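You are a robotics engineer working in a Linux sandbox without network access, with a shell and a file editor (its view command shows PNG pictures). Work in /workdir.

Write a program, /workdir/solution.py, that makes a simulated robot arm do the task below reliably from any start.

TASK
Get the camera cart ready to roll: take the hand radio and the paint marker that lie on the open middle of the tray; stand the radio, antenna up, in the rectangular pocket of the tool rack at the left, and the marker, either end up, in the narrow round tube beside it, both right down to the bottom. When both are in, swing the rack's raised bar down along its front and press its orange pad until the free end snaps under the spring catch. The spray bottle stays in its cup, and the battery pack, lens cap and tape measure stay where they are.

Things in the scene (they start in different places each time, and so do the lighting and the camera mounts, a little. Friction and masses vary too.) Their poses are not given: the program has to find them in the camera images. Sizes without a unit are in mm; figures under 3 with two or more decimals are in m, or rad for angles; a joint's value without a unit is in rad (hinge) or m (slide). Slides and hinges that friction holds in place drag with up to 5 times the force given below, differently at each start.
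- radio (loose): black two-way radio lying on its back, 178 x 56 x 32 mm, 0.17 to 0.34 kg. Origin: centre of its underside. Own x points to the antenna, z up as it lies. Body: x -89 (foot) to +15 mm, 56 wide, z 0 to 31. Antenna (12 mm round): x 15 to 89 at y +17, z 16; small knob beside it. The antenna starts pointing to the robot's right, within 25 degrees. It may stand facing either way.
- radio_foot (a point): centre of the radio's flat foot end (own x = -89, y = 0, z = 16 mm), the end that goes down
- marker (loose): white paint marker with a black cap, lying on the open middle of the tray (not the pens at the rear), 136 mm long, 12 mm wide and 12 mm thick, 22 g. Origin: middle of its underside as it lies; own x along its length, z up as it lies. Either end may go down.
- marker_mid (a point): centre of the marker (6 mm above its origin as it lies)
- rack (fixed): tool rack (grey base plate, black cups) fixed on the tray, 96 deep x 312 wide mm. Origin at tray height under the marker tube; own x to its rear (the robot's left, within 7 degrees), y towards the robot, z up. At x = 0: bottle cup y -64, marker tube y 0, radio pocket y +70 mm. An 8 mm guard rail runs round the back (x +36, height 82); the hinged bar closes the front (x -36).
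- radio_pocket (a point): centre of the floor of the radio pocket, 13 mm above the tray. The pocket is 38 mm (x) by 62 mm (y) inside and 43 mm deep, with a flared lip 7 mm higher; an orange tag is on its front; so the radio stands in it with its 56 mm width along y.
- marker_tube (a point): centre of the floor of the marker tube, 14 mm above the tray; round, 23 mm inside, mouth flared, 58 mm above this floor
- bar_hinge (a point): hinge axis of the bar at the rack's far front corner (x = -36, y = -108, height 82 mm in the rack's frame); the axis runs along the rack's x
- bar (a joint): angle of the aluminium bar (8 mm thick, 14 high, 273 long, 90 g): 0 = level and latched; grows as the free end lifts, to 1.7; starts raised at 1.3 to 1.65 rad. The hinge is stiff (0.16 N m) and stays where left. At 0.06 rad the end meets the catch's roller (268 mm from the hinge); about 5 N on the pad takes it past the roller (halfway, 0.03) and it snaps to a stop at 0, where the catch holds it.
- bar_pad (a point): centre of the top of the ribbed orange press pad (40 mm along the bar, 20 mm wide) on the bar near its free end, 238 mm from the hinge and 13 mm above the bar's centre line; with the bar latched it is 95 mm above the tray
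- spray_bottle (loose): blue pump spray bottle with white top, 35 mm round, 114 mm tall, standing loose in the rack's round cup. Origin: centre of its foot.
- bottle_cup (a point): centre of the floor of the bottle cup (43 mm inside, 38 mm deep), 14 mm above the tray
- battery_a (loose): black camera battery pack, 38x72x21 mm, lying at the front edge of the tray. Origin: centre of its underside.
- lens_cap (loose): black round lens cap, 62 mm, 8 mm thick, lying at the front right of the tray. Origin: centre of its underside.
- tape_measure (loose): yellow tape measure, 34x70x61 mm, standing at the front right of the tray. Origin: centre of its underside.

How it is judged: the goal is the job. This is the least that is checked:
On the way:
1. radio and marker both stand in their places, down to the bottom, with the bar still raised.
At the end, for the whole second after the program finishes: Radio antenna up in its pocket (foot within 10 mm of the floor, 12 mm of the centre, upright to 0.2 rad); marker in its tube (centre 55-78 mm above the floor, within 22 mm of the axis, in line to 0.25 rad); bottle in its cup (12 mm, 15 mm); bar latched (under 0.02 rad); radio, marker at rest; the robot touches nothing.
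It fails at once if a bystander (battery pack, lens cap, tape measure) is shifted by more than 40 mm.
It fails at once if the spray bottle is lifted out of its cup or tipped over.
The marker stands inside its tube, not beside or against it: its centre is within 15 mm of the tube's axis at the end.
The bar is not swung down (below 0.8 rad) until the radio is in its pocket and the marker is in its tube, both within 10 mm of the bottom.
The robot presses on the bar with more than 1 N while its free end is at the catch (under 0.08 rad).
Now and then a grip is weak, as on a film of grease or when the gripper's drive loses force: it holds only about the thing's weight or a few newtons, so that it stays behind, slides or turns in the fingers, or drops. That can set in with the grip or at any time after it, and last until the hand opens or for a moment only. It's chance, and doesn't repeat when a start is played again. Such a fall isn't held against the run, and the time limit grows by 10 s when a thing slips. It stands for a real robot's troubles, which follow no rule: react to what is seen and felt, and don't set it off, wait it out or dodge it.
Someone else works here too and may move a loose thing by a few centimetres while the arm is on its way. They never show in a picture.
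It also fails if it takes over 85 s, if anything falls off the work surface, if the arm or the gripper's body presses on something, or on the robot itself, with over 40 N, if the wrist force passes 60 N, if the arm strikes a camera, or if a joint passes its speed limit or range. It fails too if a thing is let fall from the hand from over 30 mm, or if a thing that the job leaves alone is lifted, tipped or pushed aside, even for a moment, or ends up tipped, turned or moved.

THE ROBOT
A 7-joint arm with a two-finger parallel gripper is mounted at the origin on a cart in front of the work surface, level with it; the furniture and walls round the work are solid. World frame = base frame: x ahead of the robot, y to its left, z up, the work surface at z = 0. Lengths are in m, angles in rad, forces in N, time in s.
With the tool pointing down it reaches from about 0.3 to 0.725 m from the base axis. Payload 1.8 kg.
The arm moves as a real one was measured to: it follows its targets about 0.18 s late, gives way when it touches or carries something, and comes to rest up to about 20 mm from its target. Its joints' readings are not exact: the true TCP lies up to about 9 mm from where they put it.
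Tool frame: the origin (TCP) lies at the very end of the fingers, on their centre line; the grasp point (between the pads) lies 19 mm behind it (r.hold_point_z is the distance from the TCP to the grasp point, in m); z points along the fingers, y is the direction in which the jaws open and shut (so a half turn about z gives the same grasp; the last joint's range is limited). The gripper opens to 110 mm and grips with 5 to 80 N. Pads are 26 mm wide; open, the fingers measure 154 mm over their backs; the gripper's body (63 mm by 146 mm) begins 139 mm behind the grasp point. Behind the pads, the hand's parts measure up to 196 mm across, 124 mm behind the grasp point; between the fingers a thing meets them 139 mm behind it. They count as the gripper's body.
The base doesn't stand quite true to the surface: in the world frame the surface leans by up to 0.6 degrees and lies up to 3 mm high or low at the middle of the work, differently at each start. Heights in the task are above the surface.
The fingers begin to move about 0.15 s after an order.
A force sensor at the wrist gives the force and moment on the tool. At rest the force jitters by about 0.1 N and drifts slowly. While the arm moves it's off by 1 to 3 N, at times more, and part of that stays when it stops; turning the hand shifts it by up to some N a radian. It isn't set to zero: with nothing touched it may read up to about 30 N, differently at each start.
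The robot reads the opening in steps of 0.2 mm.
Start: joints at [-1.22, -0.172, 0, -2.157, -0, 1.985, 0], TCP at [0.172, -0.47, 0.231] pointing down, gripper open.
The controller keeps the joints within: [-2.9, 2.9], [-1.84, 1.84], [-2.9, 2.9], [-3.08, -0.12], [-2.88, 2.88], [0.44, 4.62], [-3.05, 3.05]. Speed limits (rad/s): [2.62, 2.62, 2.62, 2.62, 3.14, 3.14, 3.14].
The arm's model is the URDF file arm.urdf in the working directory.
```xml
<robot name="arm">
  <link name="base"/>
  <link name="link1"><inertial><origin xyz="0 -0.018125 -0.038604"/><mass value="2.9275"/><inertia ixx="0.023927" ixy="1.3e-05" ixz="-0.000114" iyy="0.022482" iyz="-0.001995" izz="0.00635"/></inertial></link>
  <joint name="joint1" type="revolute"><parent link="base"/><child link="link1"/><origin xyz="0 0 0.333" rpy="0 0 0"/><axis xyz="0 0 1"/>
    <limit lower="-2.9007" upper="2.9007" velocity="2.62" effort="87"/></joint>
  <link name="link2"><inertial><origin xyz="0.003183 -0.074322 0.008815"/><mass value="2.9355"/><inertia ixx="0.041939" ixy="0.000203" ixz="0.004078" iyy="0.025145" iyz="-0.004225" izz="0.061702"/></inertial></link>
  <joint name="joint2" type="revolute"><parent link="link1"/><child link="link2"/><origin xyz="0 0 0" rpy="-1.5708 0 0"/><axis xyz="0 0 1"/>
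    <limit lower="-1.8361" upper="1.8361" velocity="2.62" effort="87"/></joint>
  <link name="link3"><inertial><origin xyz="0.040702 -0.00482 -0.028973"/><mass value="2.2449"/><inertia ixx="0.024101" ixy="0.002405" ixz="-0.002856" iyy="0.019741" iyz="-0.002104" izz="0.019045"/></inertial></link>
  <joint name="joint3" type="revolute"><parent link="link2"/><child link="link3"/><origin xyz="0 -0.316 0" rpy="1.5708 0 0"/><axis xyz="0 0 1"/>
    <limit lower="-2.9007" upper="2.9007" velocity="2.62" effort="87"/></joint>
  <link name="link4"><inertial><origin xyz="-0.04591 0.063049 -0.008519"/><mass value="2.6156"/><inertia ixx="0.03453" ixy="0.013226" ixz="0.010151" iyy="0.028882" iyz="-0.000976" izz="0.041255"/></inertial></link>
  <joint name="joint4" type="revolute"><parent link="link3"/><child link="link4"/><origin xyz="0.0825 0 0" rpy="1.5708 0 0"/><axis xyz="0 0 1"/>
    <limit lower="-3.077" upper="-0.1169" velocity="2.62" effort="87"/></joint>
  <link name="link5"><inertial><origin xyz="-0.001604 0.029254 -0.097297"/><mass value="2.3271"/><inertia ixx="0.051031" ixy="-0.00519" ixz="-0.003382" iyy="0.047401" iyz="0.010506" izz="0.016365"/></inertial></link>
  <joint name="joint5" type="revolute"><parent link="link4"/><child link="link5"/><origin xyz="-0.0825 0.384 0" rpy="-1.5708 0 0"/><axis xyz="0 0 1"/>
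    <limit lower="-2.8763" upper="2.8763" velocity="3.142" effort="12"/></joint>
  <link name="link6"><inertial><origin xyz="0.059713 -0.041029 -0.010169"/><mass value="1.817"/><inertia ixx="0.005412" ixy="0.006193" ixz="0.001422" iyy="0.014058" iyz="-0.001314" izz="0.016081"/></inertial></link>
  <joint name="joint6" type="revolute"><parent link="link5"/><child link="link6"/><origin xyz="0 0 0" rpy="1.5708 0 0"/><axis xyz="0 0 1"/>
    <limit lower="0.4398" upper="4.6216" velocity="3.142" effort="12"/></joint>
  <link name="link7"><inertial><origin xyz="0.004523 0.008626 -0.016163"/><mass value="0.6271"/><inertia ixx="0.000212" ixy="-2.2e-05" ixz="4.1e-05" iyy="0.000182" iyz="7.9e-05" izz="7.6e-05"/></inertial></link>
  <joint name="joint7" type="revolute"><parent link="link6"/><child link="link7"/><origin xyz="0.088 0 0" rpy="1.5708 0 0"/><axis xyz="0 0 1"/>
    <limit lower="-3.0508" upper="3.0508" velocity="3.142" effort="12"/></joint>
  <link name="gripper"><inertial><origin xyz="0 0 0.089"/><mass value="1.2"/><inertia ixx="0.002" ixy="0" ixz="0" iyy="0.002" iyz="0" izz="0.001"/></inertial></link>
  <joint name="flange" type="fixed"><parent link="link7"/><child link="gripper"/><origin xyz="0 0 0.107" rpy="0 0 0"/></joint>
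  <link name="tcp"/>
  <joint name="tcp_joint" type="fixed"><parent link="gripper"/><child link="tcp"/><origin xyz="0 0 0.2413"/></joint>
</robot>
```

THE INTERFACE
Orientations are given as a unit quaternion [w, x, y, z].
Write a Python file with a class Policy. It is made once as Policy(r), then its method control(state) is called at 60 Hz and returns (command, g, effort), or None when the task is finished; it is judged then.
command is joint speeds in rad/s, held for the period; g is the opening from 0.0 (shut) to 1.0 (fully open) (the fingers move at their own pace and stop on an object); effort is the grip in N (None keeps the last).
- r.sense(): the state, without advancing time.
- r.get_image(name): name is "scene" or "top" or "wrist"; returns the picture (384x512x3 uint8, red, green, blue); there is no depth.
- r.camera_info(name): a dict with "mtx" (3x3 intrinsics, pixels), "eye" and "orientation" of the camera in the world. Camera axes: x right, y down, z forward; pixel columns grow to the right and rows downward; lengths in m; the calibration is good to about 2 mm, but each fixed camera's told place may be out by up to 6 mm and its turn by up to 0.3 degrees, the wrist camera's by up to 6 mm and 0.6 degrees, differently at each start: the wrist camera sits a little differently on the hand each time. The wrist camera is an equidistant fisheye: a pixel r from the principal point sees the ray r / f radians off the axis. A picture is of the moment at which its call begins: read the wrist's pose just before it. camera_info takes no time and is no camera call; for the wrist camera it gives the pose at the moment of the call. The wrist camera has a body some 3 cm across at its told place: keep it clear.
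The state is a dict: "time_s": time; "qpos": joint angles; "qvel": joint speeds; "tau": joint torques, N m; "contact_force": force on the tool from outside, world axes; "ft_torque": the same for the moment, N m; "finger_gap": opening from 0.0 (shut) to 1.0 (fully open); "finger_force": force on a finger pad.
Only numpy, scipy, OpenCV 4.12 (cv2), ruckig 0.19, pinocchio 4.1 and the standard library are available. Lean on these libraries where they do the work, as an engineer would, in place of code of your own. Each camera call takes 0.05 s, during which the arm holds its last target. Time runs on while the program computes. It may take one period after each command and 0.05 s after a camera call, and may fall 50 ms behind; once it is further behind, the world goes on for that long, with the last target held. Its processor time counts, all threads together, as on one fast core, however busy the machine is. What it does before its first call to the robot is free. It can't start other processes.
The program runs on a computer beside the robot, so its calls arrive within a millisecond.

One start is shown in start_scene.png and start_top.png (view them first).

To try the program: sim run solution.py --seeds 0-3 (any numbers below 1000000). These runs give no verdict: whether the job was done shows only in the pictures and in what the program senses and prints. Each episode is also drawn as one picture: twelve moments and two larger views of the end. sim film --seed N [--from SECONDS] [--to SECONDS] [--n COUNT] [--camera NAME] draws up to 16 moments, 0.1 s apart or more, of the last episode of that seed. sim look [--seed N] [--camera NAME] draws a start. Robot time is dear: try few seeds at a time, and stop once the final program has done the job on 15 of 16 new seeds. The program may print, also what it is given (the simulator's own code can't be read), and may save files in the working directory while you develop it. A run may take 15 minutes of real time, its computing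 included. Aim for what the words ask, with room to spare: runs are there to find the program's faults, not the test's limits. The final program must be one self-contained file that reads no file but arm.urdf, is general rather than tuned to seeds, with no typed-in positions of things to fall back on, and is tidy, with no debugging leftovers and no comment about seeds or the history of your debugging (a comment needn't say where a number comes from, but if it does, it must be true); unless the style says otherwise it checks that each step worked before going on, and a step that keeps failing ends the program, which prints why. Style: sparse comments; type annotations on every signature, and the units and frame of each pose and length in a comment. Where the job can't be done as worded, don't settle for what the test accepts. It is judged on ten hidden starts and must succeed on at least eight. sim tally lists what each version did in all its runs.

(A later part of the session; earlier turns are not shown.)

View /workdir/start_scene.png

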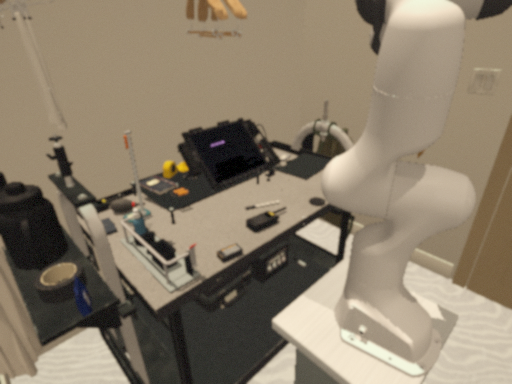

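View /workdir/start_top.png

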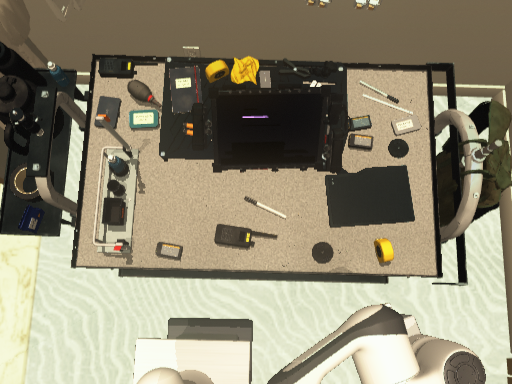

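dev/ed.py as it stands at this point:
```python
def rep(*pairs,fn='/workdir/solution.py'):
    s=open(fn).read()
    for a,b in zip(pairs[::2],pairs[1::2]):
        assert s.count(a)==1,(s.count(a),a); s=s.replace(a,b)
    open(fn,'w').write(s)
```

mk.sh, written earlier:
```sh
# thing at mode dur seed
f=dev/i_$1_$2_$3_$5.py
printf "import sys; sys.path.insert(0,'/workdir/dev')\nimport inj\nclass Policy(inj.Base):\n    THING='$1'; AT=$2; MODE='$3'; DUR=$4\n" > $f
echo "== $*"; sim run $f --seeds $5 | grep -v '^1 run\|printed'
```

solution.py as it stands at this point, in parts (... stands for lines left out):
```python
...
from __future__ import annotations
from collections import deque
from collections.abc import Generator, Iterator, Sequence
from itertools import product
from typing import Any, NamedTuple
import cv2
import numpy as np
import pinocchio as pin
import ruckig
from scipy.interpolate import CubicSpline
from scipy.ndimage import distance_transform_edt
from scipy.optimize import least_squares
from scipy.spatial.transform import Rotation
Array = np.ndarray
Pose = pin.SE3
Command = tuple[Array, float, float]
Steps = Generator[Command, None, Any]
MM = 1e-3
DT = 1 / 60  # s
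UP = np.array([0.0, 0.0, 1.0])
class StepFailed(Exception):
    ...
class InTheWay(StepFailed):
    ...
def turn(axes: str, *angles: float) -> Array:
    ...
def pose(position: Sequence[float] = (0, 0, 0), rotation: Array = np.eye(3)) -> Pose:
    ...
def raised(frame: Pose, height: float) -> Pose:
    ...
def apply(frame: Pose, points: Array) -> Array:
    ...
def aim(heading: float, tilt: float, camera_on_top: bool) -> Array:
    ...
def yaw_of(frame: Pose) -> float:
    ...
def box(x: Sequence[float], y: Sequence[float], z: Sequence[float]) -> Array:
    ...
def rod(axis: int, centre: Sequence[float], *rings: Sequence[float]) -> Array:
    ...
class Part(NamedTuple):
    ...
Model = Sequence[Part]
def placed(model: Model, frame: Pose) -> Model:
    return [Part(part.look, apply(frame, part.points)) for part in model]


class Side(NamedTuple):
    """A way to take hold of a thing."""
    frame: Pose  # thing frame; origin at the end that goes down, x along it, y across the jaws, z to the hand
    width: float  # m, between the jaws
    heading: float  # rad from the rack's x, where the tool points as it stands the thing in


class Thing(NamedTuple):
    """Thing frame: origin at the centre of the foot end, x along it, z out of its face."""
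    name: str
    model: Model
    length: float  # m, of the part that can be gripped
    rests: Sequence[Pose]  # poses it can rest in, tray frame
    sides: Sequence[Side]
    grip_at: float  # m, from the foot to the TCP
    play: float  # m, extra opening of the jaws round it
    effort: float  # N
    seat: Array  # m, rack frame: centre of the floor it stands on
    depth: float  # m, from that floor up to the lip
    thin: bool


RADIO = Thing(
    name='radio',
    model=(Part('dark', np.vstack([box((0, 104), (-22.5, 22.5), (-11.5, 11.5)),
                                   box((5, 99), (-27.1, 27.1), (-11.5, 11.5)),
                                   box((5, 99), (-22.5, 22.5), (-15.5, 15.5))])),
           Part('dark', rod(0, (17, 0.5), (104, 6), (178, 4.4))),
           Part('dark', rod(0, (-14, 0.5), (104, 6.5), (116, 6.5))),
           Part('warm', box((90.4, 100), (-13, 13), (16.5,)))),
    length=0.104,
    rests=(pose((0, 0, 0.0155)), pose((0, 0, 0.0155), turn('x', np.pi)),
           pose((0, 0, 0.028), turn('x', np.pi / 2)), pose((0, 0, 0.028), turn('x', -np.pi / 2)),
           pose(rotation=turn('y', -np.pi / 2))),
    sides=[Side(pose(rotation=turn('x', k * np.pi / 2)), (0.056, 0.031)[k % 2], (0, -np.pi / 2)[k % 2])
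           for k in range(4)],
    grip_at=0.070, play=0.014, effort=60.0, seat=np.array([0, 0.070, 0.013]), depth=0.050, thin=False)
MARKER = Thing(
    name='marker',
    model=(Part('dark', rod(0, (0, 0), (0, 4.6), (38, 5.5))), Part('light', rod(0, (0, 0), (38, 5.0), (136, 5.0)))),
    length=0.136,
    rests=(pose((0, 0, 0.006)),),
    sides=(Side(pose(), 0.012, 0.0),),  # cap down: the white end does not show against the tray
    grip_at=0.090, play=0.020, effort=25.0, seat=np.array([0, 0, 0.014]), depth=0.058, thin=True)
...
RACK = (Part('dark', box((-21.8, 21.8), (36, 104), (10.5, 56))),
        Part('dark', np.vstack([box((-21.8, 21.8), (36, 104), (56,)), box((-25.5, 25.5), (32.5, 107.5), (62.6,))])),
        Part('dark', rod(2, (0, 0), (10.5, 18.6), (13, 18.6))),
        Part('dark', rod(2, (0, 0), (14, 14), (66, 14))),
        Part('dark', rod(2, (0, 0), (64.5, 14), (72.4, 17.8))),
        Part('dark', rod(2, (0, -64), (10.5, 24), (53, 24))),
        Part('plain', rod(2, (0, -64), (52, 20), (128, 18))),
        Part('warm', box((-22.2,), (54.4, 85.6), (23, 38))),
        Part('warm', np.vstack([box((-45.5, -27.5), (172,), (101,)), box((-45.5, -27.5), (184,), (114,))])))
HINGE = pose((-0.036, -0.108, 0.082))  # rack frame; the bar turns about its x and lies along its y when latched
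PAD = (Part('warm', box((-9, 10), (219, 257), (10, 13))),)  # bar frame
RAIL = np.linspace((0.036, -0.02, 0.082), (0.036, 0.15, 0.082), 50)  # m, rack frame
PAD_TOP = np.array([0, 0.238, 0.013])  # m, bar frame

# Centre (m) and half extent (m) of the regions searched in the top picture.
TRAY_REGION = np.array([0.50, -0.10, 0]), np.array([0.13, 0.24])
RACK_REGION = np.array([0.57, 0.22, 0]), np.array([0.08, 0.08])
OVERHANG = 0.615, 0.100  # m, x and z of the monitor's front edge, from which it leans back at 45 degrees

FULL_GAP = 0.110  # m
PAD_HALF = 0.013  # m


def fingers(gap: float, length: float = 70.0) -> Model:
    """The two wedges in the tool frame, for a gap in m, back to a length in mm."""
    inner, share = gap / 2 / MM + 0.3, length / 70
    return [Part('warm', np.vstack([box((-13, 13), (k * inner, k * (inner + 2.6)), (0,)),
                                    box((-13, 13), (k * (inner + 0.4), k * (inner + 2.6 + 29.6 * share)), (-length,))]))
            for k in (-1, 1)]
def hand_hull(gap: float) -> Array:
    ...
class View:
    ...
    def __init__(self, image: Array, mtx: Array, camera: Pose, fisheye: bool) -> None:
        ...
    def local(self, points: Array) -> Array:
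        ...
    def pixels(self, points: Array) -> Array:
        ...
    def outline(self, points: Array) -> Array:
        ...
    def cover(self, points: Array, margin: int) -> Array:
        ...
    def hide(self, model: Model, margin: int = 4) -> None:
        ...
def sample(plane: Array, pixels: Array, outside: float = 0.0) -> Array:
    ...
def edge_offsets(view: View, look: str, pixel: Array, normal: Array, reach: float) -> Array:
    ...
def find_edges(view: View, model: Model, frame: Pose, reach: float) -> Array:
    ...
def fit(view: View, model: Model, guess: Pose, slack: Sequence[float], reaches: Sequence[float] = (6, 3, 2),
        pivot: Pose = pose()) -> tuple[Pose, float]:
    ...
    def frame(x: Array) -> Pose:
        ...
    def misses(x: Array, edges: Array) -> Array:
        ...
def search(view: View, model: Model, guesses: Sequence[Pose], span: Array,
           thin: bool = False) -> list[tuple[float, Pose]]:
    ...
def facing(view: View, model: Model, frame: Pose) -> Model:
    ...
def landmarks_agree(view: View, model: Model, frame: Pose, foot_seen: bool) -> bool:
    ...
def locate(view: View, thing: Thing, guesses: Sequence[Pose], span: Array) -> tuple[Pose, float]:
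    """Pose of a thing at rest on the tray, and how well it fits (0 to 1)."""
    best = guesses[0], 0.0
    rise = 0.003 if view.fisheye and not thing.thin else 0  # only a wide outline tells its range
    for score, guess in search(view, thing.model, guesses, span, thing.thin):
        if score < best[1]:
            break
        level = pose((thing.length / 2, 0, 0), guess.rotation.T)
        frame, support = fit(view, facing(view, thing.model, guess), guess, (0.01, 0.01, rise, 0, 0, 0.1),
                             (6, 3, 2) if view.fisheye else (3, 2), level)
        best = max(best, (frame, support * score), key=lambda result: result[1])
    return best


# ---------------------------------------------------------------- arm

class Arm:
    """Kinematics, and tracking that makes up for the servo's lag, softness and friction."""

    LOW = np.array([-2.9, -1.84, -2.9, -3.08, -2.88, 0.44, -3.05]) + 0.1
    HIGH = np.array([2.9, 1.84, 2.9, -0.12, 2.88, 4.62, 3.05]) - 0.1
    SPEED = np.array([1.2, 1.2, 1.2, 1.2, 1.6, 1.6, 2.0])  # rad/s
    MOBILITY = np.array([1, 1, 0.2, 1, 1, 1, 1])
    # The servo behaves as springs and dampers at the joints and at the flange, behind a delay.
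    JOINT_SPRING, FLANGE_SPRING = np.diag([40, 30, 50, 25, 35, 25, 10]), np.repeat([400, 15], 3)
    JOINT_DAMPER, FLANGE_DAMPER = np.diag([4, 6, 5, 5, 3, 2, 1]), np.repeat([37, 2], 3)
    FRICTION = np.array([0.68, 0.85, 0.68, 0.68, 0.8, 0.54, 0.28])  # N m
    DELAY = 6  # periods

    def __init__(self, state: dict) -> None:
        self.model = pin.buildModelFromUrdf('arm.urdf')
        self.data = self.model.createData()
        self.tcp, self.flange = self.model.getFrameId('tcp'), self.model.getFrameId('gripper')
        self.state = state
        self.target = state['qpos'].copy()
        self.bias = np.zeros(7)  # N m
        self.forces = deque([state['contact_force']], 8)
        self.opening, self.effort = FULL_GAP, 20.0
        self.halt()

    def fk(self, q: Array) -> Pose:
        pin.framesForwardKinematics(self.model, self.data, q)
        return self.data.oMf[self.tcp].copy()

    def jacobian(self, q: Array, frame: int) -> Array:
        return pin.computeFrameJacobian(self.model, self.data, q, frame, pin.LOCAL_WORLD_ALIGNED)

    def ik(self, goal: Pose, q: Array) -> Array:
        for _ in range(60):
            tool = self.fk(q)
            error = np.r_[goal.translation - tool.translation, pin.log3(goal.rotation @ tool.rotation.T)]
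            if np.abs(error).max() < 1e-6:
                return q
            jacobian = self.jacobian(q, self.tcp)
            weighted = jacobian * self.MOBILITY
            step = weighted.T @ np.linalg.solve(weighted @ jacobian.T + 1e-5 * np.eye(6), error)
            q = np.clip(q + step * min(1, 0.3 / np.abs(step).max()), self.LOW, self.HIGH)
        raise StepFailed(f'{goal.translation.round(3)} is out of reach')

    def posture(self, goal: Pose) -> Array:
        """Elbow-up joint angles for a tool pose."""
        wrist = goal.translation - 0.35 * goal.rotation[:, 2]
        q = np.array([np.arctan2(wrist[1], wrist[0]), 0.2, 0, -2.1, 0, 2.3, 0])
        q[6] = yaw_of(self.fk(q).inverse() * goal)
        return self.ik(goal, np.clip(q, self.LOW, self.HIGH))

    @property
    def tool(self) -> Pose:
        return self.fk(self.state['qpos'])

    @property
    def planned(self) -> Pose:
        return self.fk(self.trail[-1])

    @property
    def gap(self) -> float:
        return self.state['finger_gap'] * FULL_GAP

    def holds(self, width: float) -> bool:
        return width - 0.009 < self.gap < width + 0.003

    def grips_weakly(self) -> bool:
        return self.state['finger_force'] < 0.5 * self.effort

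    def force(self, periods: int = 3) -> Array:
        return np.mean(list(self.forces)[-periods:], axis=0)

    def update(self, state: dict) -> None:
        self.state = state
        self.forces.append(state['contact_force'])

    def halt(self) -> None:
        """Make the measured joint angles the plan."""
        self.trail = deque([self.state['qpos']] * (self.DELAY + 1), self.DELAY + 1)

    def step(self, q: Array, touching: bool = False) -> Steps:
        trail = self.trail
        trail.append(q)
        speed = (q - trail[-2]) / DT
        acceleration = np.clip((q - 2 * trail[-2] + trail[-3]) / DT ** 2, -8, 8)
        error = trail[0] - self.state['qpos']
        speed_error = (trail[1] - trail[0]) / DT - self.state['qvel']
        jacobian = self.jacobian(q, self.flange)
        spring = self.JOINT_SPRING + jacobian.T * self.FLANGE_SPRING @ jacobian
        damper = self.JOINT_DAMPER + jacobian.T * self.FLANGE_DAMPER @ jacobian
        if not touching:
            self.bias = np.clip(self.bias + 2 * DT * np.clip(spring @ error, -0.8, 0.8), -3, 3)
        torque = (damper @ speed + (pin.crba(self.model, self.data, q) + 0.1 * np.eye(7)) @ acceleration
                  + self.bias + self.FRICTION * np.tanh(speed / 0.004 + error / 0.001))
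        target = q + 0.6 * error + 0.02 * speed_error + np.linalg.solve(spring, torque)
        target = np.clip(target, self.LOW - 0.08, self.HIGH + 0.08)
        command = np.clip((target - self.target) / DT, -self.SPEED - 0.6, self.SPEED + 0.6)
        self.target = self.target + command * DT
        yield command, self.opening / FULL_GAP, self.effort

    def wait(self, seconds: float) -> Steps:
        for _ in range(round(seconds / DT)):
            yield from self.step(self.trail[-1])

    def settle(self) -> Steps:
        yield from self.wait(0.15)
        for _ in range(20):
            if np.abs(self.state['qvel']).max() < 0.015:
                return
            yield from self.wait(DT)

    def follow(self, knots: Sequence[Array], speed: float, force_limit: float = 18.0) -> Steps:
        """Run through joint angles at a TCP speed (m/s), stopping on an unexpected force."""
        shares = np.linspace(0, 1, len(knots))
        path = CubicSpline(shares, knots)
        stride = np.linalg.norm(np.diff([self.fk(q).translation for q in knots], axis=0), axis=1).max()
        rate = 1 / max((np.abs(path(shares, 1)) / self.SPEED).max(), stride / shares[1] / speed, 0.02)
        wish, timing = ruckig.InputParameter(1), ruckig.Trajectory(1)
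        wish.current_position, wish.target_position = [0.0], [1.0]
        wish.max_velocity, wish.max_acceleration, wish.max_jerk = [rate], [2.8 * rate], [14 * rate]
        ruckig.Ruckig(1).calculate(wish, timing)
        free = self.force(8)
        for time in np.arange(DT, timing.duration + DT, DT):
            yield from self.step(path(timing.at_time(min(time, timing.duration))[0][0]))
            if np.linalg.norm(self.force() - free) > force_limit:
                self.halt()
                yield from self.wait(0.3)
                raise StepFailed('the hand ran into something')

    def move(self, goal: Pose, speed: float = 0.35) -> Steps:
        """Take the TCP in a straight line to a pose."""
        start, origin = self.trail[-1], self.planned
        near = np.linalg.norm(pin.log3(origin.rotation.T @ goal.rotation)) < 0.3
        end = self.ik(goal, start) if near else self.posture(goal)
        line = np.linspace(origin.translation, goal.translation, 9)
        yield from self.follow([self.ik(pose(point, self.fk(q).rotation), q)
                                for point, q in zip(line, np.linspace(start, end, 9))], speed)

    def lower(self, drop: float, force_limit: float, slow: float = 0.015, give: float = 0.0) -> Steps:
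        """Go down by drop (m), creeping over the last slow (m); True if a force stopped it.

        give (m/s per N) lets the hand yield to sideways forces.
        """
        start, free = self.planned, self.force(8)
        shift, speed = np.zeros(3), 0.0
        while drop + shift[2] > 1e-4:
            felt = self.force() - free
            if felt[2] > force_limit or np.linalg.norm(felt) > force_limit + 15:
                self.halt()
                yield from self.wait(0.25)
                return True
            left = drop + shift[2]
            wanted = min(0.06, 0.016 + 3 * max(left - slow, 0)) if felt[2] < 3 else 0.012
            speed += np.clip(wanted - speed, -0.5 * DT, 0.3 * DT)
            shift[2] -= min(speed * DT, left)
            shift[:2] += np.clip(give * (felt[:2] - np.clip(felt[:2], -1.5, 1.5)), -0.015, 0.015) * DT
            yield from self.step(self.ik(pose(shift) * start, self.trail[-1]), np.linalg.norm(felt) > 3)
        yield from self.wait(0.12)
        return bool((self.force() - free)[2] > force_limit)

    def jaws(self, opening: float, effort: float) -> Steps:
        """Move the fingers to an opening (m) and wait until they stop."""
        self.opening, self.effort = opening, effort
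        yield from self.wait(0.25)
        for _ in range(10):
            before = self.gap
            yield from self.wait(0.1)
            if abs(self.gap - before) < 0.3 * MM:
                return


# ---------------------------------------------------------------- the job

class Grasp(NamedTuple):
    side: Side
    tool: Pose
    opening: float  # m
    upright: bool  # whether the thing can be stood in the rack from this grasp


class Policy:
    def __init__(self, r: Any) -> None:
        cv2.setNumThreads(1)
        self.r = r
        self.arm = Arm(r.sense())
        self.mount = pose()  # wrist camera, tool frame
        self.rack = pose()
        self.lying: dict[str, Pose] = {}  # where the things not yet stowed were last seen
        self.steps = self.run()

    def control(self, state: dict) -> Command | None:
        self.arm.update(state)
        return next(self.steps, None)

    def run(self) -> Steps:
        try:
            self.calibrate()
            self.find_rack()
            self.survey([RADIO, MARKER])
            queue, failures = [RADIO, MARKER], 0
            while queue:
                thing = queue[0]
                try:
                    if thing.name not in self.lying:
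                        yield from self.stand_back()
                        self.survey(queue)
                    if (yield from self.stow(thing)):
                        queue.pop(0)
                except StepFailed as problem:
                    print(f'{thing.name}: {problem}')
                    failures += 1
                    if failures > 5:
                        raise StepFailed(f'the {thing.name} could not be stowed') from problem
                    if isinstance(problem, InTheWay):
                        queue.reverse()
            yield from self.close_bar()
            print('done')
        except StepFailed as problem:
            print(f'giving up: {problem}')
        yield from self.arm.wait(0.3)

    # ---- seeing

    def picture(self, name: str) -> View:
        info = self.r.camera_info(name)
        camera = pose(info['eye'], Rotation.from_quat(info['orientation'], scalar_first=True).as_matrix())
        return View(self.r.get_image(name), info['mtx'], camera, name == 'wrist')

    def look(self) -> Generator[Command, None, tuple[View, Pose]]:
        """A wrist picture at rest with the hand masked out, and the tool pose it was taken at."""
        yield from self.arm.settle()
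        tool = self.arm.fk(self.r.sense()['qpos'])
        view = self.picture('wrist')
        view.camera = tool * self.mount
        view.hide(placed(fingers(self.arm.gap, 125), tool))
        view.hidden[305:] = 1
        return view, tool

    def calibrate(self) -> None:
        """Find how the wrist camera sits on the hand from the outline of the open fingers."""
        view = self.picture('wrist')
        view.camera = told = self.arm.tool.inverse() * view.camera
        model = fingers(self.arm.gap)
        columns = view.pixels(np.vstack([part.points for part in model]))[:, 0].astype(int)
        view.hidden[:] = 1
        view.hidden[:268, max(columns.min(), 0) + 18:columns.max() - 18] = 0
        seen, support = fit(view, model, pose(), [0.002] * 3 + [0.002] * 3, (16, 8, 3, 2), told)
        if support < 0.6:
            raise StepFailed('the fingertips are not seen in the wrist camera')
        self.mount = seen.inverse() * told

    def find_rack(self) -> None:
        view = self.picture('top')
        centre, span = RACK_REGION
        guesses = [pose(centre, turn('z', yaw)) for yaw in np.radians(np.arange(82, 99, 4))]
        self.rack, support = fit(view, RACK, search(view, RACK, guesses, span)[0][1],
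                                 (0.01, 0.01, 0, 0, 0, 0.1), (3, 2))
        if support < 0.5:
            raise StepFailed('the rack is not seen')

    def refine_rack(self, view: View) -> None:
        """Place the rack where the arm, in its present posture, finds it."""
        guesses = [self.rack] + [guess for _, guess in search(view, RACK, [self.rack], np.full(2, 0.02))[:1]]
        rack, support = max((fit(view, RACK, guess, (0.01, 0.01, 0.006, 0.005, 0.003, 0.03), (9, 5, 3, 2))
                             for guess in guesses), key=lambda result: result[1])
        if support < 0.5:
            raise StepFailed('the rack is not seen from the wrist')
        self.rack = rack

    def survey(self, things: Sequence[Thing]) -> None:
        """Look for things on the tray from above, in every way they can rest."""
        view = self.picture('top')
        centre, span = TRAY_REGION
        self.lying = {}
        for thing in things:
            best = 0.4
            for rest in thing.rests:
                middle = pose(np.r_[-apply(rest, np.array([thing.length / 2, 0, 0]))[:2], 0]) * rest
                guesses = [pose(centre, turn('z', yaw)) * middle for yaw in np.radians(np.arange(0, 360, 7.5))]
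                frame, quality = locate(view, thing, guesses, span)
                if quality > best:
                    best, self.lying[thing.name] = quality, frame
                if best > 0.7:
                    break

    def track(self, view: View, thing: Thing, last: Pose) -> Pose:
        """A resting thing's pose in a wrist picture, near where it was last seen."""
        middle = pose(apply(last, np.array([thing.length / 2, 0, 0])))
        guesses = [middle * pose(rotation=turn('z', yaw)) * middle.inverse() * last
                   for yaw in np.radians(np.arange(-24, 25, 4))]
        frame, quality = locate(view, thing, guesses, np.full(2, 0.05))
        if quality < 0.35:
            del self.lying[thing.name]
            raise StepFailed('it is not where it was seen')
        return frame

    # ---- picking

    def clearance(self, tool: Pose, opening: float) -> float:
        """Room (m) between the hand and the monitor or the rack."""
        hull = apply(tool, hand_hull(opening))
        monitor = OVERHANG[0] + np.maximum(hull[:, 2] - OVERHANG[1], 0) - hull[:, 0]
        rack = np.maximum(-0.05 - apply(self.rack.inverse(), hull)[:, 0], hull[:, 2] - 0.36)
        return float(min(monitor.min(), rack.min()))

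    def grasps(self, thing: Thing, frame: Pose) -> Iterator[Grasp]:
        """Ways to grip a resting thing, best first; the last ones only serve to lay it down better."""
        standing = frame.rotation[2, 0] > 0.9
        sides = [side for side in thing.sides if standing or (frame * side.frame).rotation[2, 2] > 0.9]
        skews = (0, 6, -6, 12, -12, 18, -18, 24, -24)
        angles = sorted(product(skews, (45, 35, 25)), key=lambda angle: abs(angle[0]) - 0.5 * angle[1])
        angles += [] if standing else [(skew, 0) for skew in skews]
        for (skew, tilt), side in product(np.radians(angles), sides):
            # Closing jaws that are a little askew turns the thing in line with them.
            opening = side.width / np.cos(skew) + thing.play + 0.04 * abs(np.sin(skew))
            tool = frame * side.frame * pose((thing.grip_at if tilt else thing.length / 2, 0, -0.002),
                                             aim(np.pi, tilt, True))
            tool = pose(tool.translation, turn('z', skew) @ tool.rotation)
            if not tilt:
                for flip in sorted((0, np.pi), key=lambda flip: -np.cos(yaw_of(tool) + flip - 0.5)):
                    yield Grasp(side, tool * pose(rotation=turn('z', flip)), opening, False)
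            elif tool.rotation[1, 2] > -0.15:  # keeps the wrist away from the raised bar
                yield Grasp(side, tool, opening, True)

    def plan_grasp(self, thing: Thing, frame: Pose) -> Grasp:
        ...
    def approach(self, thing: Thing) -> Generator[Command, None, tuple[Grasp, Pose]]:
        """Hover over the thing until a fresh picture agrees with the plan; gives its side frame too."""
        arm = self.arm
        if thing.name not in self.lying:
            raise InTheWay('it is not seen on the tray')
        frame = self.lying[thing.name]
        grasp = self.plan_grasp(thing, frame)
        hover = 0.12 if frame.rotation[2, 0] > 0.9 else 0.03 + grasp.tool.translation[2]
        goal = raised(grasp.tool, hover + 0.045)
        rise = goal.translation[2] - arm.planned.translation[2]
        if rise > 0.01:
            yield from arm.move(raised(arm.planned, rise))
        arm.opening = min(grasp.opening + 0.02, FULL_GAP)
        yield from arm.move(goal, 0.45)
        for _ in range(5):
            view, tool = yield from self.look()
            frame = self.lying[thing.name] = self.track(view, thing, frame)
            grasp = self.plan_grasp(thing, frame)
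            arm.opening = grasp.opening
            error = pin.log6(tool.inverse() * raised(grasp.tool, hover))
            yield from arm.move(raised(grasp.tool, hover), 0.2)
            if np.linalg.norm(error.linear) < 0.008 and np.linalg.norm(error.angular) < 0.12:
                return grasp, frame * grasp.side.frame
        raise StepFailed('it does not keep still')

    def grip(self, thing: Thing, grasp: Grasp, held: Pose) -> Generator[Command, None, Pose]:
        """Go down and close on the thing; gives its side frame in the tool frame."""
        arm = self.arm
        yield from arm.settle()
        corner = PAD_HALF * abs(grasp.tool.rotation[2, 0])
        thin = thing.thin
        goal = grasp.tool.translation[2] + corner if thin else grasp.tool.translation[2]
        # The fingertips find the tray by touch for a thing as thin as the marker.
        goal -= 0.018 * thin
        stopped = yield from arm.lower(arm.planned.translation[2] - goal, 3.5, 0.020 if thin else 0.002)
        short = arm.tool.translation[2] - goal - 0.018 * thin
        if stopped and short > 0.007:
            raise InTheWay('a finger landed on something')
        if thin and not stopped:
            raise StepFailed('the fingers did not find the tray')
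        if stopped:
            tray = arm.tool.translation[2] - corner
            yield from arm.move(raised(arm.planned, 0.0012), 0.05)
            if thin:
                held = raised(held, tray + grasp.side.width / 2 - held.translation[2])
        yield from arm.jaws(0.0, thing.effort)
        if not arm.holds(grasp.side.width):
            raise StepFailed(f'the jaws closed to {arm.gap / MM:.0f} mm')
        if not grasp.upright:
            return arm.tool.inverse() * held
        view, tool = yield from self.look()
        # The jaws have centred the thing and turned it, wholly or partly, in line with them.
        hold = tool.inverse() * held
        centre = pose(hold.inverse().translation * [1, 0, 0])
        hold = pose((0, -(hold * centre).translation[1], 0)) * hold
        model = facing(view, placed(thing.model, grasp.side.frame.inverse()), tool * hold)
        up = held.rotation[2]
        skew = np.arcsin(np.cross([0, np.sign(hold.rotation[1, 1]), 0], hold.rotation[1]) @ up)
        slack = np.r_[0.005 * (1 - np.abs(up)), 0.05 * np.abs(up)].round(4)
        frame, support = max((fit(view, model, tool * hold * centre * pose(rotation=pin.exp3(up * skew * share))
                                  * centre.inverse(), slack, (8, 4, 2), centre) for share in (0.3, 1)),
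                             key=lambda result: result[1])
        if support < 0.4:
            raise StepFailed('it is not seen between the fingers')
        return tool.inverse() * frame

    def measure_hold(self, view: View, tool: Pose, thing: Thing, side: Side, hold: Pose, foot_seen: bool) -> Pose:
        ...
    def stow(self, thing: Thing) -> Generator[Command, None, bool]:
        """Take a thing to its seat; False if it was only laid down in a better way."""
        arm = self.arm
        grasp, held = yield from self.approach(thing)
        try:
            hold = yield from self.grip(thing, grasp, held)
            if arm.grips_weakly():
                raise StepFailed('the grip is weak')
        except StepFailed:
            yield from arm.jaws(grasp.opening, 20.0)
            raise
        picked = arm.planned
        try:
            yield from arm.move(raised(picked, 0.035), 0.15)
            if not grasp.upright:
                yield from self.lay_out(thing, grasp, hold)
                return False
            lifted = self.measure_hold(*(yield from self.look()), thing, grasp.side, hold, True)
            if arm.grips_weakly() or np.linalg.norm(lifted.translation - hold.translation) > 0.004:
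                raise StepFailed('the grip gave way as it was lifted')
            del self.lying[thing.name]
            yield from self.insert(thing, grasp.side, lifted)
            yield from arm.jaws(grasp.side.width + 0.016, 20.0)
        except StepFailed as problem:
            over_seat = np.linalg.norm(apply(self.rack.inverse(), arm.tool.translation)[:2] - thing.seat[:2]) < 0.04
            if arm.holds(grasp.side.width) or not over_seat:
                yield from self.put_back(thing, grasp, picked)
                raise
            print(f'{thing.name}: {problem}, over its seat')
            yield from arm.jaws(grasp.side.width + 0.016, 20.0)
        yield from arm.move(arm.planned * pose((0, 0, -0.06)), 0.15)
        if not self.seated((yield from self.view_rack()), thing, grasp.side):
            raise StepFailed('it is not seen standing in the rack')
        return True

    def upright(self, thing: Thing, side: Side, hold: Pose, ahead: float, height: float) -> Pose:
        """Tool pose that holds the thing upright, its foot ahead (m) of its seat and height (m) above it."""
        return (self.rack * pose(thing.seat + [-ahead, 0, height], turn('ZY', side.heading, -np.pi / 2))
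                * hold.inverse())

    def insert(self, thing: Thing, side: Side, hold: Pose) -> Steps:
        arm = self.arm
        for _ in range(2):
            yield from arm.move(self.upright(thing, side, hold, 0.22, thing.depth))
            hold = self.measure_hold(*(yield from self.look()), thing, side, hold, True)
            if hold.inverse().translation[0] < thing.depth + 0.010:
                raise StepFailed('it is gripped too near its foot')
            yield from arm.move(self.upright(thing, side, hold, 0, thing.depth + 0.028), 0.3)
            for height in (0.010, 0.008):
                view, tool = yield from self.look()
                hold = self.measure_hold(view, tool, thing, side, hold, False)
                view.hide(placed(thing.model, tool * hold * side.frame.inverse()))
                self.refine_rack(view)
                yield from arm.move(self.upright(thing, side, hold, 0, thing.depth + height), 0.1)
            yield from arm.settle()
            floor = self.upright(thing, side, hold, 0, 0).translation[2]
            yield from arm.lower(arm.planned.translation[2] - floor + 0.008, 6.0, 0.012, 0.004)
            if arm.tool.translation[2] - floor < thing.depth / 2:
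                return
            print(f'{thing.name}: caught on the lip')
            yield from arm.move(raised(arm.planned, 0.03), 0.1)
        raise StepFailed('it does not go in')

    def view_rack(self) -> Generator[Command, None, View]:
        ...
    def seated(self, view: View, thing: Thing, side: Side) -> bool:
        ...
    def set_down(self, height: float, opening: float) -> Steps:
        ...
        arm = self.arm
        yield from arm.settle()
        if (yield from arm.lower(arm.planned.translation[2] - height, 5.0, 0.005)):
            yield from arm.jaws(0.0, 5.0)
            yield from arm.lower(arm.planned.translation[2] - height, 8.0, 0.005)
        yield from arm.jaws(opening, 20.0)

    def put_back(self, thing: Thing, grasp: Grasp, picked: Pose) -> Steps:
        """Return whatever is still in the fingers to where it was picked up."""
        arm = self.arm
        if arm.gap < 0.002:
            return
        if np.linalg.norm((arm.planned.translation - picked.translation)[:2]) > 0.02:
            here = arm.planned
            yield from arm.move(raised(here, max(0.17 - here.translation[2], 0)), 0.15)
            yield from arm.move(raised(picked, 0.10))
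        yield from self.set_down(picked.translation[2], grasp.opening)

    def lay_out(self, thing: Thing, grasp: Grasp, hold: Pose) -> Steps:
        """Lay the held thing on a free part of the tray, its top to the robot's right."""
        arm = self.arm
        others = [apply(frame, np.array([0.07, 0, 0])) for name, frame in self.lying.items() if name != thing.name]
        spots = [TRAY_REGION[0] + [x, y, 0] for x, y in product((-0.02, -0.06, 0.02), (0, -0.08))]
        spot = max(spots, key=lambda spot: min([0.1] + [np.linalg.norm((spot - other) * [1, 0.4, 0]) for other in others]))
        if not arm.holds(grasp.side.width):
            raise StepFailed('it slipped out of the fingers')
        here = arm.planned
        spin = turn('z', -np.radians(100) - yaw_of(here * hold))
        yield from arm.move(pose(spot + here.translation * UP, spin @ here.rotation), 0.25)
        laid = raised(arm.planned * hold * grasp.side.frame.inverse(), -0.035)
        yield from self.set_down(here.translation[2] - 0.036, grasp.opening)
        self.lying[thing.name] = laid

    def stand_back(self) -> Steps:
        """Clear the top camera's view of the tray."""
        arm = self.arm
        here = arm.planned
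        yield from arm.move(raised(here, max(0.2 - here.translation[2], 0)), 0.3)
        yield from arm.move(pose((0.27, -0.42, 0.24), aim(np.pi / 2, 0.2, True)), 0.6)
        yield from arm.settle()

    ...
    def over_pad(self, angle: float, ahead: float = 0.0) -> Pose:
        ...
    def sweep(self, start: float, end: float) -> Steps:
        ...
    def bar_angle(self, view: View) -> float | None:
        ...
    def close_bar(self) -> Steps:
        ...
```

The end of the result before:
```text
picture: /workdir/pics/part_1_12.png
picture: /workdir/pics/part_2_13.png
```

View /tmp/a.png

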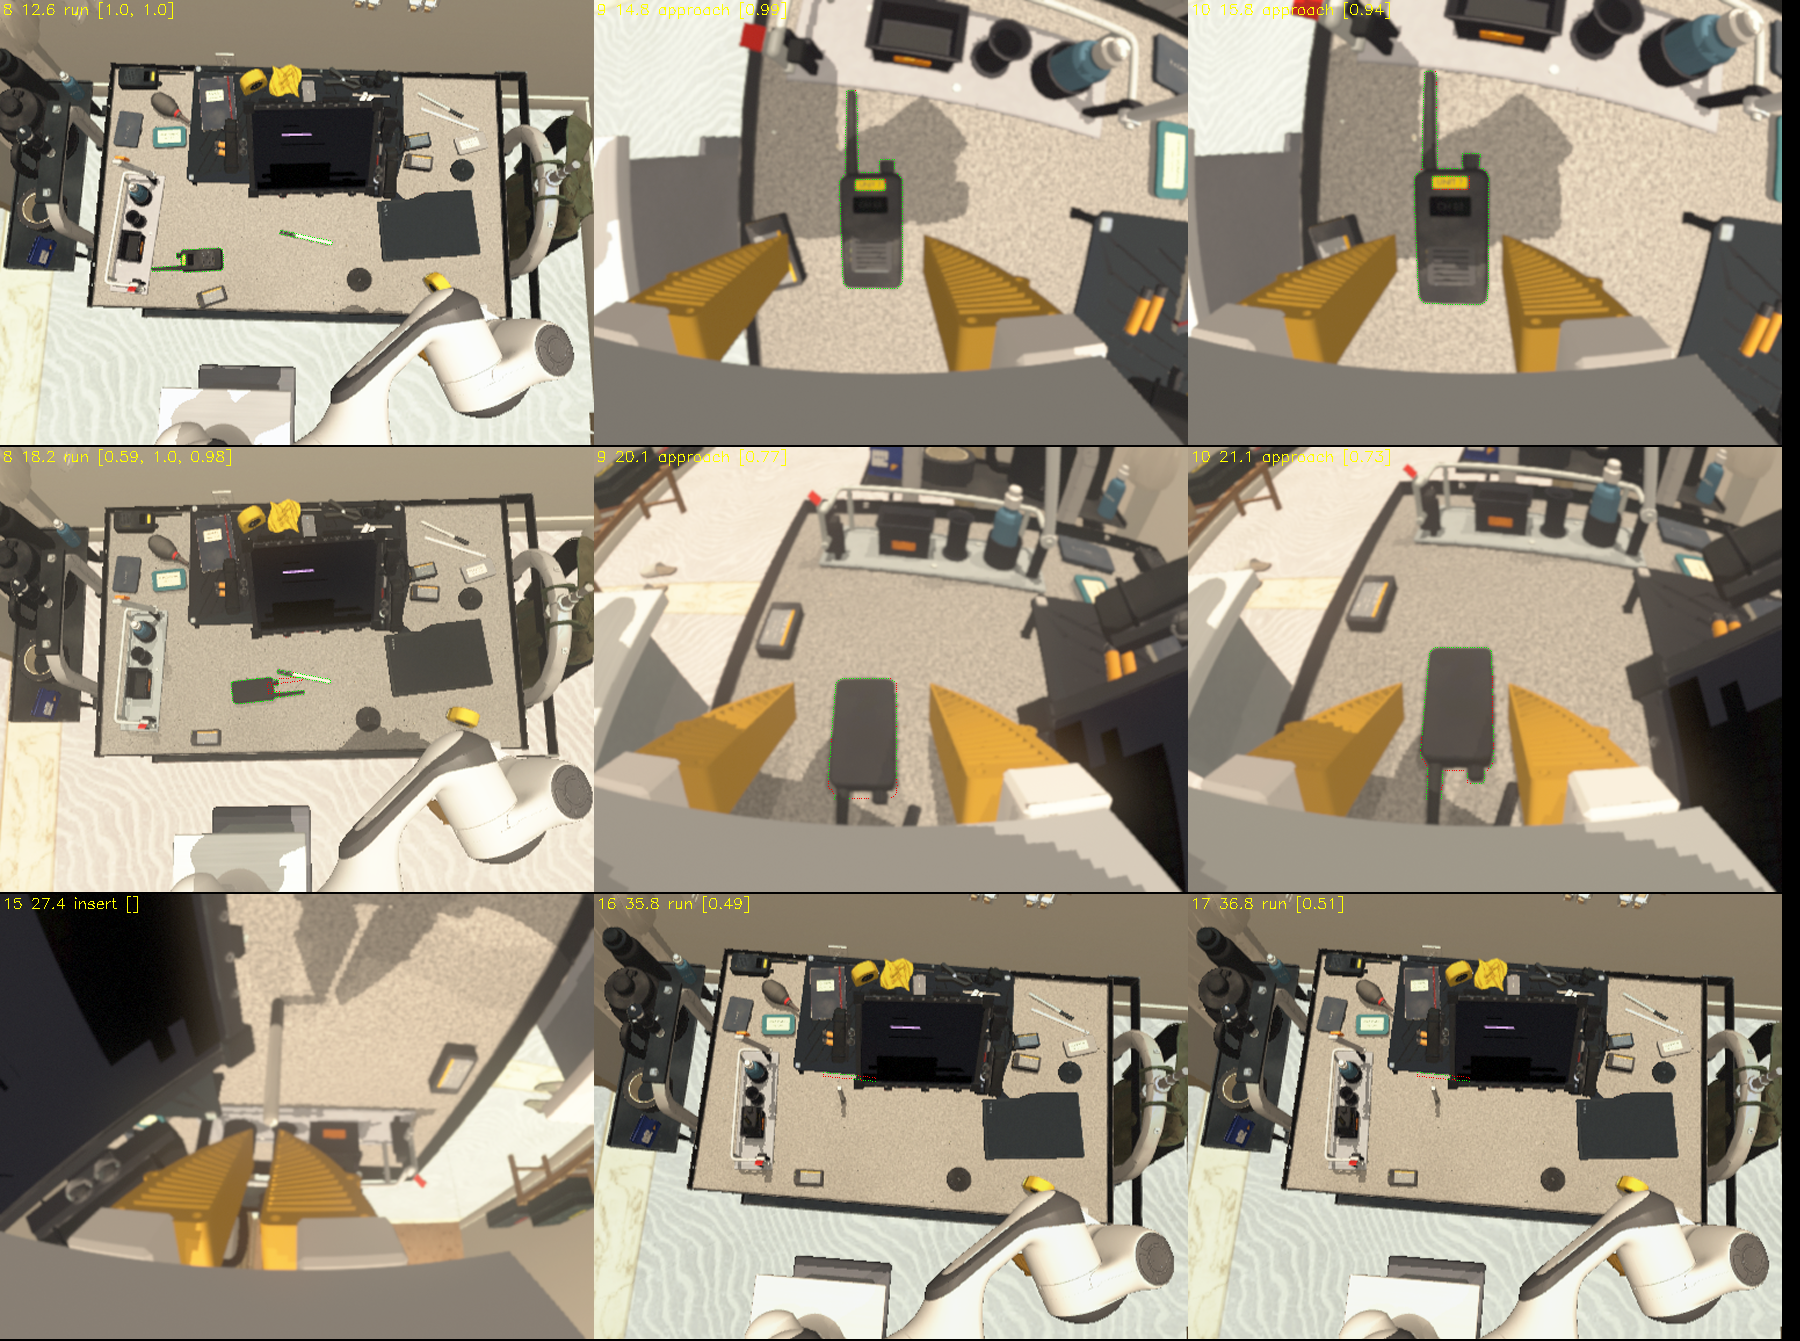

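```bash
cd /workdir; cat > /tmp/e2.py <<'E'
import sys; sys.path.insert(0,'dev')
from ed import rep
s=open('solution.py').read()
def between(a,b): return s[s.index(a):s.index(b)]
rep("    rests=(pose((0, 0, 0.006)),),","    rests=(pose((0, 0, 0.006)), pose(rotation=turn('ZY', np.pi / 2, -np.pi / 2))),",
"def box(",'''def stands(frame: Pose) -> bool:
    return bool(frame.rotation[2, 0] > 0.9)


def box(''',
"    rise = 0.003 if view.fisheye and not thing.thin else 0  # only a wide outline tells its range\n","",
"""        frame, support = fit(view, facing(view, thing.model, guess), guess, (0.01, 0.01, rise, 0, 0, 0.1),
                             (6, 3, 2) if view.fisheye else (3, 2), level)
""","""        model = facing(view, thing.model, guess)
        rise = 0.003 * (view.fisheye and model[-1].look == 'warm')  # range is too vague without the label
        spin = 0 if thing.thin and stands(guess) else 0.1
        frame, support = fit(view, model, guess, (0.01, 0.01, rise, 0, 0, spin),
                             (8, 4, 2) if view.fisheye else (3, 2), level)
""",
"        self.rack = pose()\n","        self.rack = pose()\n        self.tray = 0.0  # m, height of the tray by the arm's joint readings\n",
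between("        centre, span = TRAY_REGION\n        self.lying = {}","    # ---- picking"),'''        self.lying = {}
        for thing in things:
            best = 0.4
            for rest in thing.rests:
                frame, quality = self.scan(view, thing, rest)
                if quality > best:
                    best, self.lying[thing.name] = quality, frame
                if best > (0.5 if thing.thin else 0.72):
                    break

    def scan(self, view: View, thing: Thing, rest: Pose) -> tuple[Pose, float]:
        """Best match on the whole tray for one way of resting."""
        centre, span = TRAY_REGION
        middle = pose(np.r_[-apply(rest, np.array([thing.length / 2, 0, 0]))[:2], self.tray]) * rest
        yaws, tiles = np.radians(np.arange(0, 360, 7.5)), [(0, 0)]
        if stands(rest):  # a tall thing looks different from place to place
            yaws = yaws[:1] if thing.thin else yaws[::3]
            span, tiles = span / [3, 5], product((-2, 0, 2), (-4, -2, 0, 2, 4))
        return max((locate(view, thing, [pose(centre + np.r_[span * tile, 0], turn('z', yaw)) * middle for yaw in yaws],
                           span) for tile in tiles), key=lambda result: result[1])

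    def track(self, view: View, thing: Thing, last: Pose) -> Pose:
        """A resting thing's pose in a wrist picture, near where it was last seen."""
        middle = pose(apply(last, np.array([thing.length / 2, 0, 0])))
        yaws = range(-24, 25, 4) if not stands(last) else [0] if thing.thin else range(0, 360, 30)
        guesses = [middle * pose(rotation=turn('z', yaw)) * middle.inverse() * last for yaw in np.radians(yaws)]
        frame, quality = locate(view, thing, guesses, np.full(2, 0.02 if stands(last) else 0.05))
        if quality < (0.2 if stands(last) else 0.33):
            del self.lying[thing.name]
            raise StepFailed('it is not where it was seen')
        self.tray += frame.translation[2] - last.translation[2]
        return frame

''',
"        standing = frame.rotation[2, 0] > 0.9\n","        standing = stands(frame)\n",
"        skews = (0, 6,","        sides.sort(key=lambda side: -side.width)\n        skews = (0, 6,",
"thing.length / 2, 0, -0.002),","thing.length / 2, 0, -0.006 if standing else -0.002),",
"0.12 if frame.rotation[2, 0] > 0.9 else","0.115 if stands(frame) else",
between("        corner = PAD_HALF","        yield from arm.jaws(0.0, thing.effort)"),'''        goal = grasp.tool.translation[2]
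        if thing.thin and not stands(held):
            # It is so low that the fingertips must go right down to the tray, which they find by touch.
            corner = PAD_HALF * abs(grasp.tool.rotation[2, 0])
            tray = held.translation[2] - grasp.side.width / 2
            if not (yield from arm.lower(arm.planned.translation[2] - corner - tray + 0.02, 3.5, 0.024)):
                raise StepFailed('the fingers did not find the tray')
            touched = arm.tool.translation[2] - corner
            if touched > tray + 0.012:
                raise InTheWay('a finger landed on something')
            self.tray, held = touched, raised(held, touched - tray)
            yield from arm.move(raised(arm.planned, 0.0012), 0.05)
        elif (yield from arm.lower(arm.planned.translation[2] - goal, 3.5, 0.002)):
            if arm.tool.translation[2] > goal + 0.007:
                raise InTheWay('a finger landed on something')
            yield from arm.move(raised(arm.planned, 0.0012), 0.05)
''',
"raised(picked, 0.035), 0.15)","raised(picked, LIFT), 0.15)",
"PAD_HALF = 0.013  # m\n","PAD_HALF = 0.013  # m\nLIFT = 0.04  # m, kept low so that a dropped thing stays near\n",
"hold * grasp.side.frame.inverse(), -0.035)","hold * grasp.side.frame.inverse(), -LIFT)",
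"here.translation[2] - 0.036,","here.translation[2] - LIFT - 0.001,",
"""            yield from arm.move(self.upright(thing, side, hold, 0.22, thing.depth))
""","""            yield from arm.move(self.staging(arm.planned, hold))
""",
between("    def upright(","    def insert("),'''    def staging(self, tool: Pose, hold: Pose) -> Pose:
        """Tool pose near a given one that holds the thing upright just above the middle of the tray."""
        middle = TRAY_REGION[0]
        foot = np.clip(tool.translation, middle - [0.04, 0.06, 0], middle + [0.01, 0.02, 0])
        return pose(foot + (self.tray + 0.045) * UP, self.rack.rotation @ turn('y', -np.pi / 2)) * hold.inverse()

    def over_seat(self, thing: Thing, side: Side, hold: Pose, height: float) -> Pose:
        """Tool pose that holds the thing upright with its foot a height (m) above the floor of its seat."""
        return self.rack * pose(thing.seat + height * UP, turn('ZY', side.heading, -np.pi / 2)) * hold.inverse()

''',
"self.upright(thing, side, hold, 0, thing.depth + 0.028), 0.3)","self.over_seat(thing, side, hold, thing.depth + 0.032), 0.35)",
"self.upright(thing, side, hold, 0, thing.depth + height)","self.over_seat(thing, side, hold, thing.depth + height)",
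"self.upright(thing, side, hold, 0, 0)","self.over_seat(thing, side, hold, 0)",
"            yield from arm.move(raised(arm.planned, 0.03), 0.1)\n","            yield from arm.move(raised(arm.planned, 0.035), 0.1)\n",
between("            over_seat = np.linalg","            print(f'{thing.name}: {problem}, over"),'''            off_seat = np.linalg.norm(apply(self.rack.inverse(), arm.tool.translation)[:2] - thing.seat[:2])
            if off_seat > 0.04 or arm.holds(grasp.side.width):
                yield from self.put_back(grasp, hold, picked, off_seat < 0.15)
                raise
''',
between("    def put_back(","    def lay_out("),'''    def put_back(self, grasp: Grasp, hold: Pose, picked: Pose, at_rack: bool) -> Steps:
        """Set whatever is still in the fingers down on the open tray."""
        arm = self.arm
        if arm.gap < 0.002:
            return
        if at_rack:
            yield from arm.move(raised(arm.planned, max(0.2 - arm.planned.translation[2], 0)), 0.15)
            yield from arm.move(raised(self.staging(picked, hold), 0.03))
        yield from self.set_down(picked.translation[2] - 0.001, grasp.opening)

''',
"max(0.2 - here.translation[2], 0)), 0.3)","max(0.22 - here.translation[2], 0)), 0.4)",
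)
rep("if rest","if rest",fn='solution.py') if 0 else None
E
python3 /tmp/e2.py
(bash dev/mk.sh radio 2.5 drop .3 14 > /tmp/o1 & bash dev/mk.sh radio 3.2 drop .25 15 >/tmp/o2 & bash dev/mk.sh marker 3.2 drop .25 9 > /tmp/o3 & bash dev/mk.sh radio 0.2 weak 5 10 >/tmp/o4; wait); cat /tmp/o[1-4]
```

```text
== radio 2.5 drop .3 14
seed 14: ran (61.73 s, 1.07 s of it while the program computed)
  peaks (forces smoothed over 0.04 s; joint_speed as a share of its limit): {'wrist_N': 17.73, 'joint_speed': 0.63}
    [  3.7] grasp [ 451.1 -131.6   10. ] z [ 25.2  66.1 -70.7] open 70 room 113
    [  5.6] grip [70.9  0.5 -1.7] gap 51.7 0.84 dz 0.3
    [  9.1] radio: it slipped out of the fingers
    [ 16.5] grasp [ 493.4 -215.3   10. ] z [-12.8  69.5 -70.7] open 70 room 24
    [ 18.4] grip [70.9  0.4 -1.8] gap 52.4 0.81 dz 0.2
    [ 23.7] rack [-13.9  -8.2  -2.2] [-1.1  1.3 -0.7] 0.98
    [ 27.4] foot [ 2.5 -0.2 -1. ]
    [ 30.2] seated True []
    [ 34.1] grasp [ 535.7 -150.     0.5] z [ 11.4  69.8 -70.7] open 32 room 29
    [ 36.6] grip [88.9  0.6  3.7] gap 8.5 0.74 dz 7.4
    [ 45.6] foot [3.4 0.5 0. ]
    [ 48.2] seated True [0.07, 0.73]
    [ 60.1] bar 0.001534091596068651 [1.0, 1.0, 0.0, 0.0]
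    [ 60.1] done
    [ 60.4] data/r_8.519.pkl
seed 14 drawn, picture: /workdir/pics/film_49_14.png
== radio 3.2 drop .25 15
seed 15: ran (65.49 s, 0.31 s of it while the program computed)
  peaks (forces smoothed over 0.04 s; joint_speed as a share of its limit): {'wrist_N': 16.72, 'joint_speed': 0.63}
    [  3.9] grasp [444.5 -80.2  10. ] z [ -1.1  70.7 -70.7] open 70 room 91
    [  5.8] grip [71.1  0.2 -1.7] gap 51.4 0.88 dz 0.3
    [ 13.7] radio: it slipped out of the fingers
    [ 20.3] grasp [ 473.2 -165.7   10. ] z [  3.2  70.6 -70.7] open 70 room 67
    [ 22.1] grip [71.   0.2 -2.1] gap 52.4 0.82 dz -0.1
    [ 27.5] rack [-6.9 -7.3  0.3] [-0.7 -0.  -0.4] 1.0
    [ 31.2] foot [ 1.8 -1.7 -0.4]
    [ 33.9] seated True []
    [ 37.9] grasp [ 540.6 -125.9    0.5] z [ -2.4  57.3 -81.9] open 32 room 8
    [ 40.6] grip [90.1  0.2  2. ] gap 8.5 0.72 dz 4.1
    [ 49.7] foot [ 1.4 -1.   1.6]
    [ 52.3] seated True [0.78]
    [ 63.8] bar 0.0022694407947204064 [1.0, 1.0, 0.0, 0.0]
    [ 63.8] done
    [ 64.1] data/r_3.034.pkl
seed 15 drawn, picture: /workdir/pics/film_50_15.png
== marker 3.2 drop .25 9
seed 9: ran (43.55 s, 0.7 s of it while the program computed)
  peaks (forces smoothed over 0.04 s; joint_speed as a share of its limit): {'wrist_N': 8.57, 'joint_speed': 0.63}; upsets: ['radio was moved 22 mm at 1.4 s']
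    [  2.2] track radio [ 26.  -15.   -2.1] [ 0.  -0.  -0.2] [0.96, 1.0]
    [  3.6] grasp [ 518.7 -109.8   10.8] z [ 25.5  66.  -70.7] open 70 room 46
    [  5.6] grip [71.3  0.5 -1.8] gap 53.2 0.91 dz 0.2
    [  6.1] radio: the grip is weak
    [  8.9] grasp [ 518.3 -109.6   10.7] z [ 25.5  65.9 -70.7] open 70 room 46
    [ 10.8] grip [71.2  0.5 -2. ] gap 50.4 0.93 dz -0.0
    [ 15.9] rack [-7.5  3.4 -3.5] [-0.1  1.1 -0.3] 0.99
    [ 19.7] foot [ 2.6 -1.3  0.5]
    [ 22.3] seated True [1.0]
    [ 26.3] grasp [ 436.3 -188.9    4. ] z [  1.3  70.7 -70.7] open 32 room 108
    [ 29.2] grip [89.   1.4  3.7] gap 7.4 0.75 dz 2.1
    [ 35.1] marker: it slipped out of the fingers
    [ 38.6] marker: it is not seen on the tray
    [ 39.7] marker: it is not seen on the tray
    [ 40.8] marker: it is not seen on the tray
    [ 41.9] marker: it is not seen on the tray
    [ 41.9] giving up: the marker could not be stowed
    [ 42.2] data/r_6.877.pkl
seed 9 drawn, picture: /workdir/pics/film_48_9.png
== radio 0.2 weak 5 10
seed 10: ran (57.08 s, 0.06 s of it while the program computed)
  peaks (forces smoothed over 0.04 s; joint_speed as a share of its limit): {'wrist_N': 15.93, 'joint_speed': 0.63}
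    [  3.8] grasp [448.7 -81.2  12.3] z [ 16.2  68.8 -70.7] open 70 room 105
    [  5.7] grip [71.4  0.8 -1.7] gap 51.7 0.91 dz 0.3
    [  8.7] radio: the grip gave way as it was lifted
    [ 11.5] grasp [448.7 -80.9  12.5] z [ 16.3  68.8 -70.7] open 70 room 105
    [ 13.4] grip [71.3  0.8 -1.7] gap 51.7 0.92 dz 0.3
    [ 18.5] rack [-5.3 -5.   1.3] [-0.3  0.   0.2] 0.99
    [ 22.2] foot [ 1.9 -1.6  0.2]
    [ 24.9] seated True [1.0]
    [ 29.6] grasp [ 540.7 -149.8    4. ] z [ -3.5  57.2 -81.9] open 32 room 9
    [ 32.4] grip [89.1  0.7  2. ] gap 8.5 0.76 dz 4.6
    [ 41.4] foot [ 1.7 -1.6  2.5]
    [ 44.0] seated True [0.79]
    [ 55.4] bar 0.0017021789253726552 [1.0, 1.0, 0.0, 0.0]
    [ 55.4] done
    [ 55.7] data/r_4.420.pkl
seed 10 drawn, picture: /workdir/pics/film_47_10.png
```

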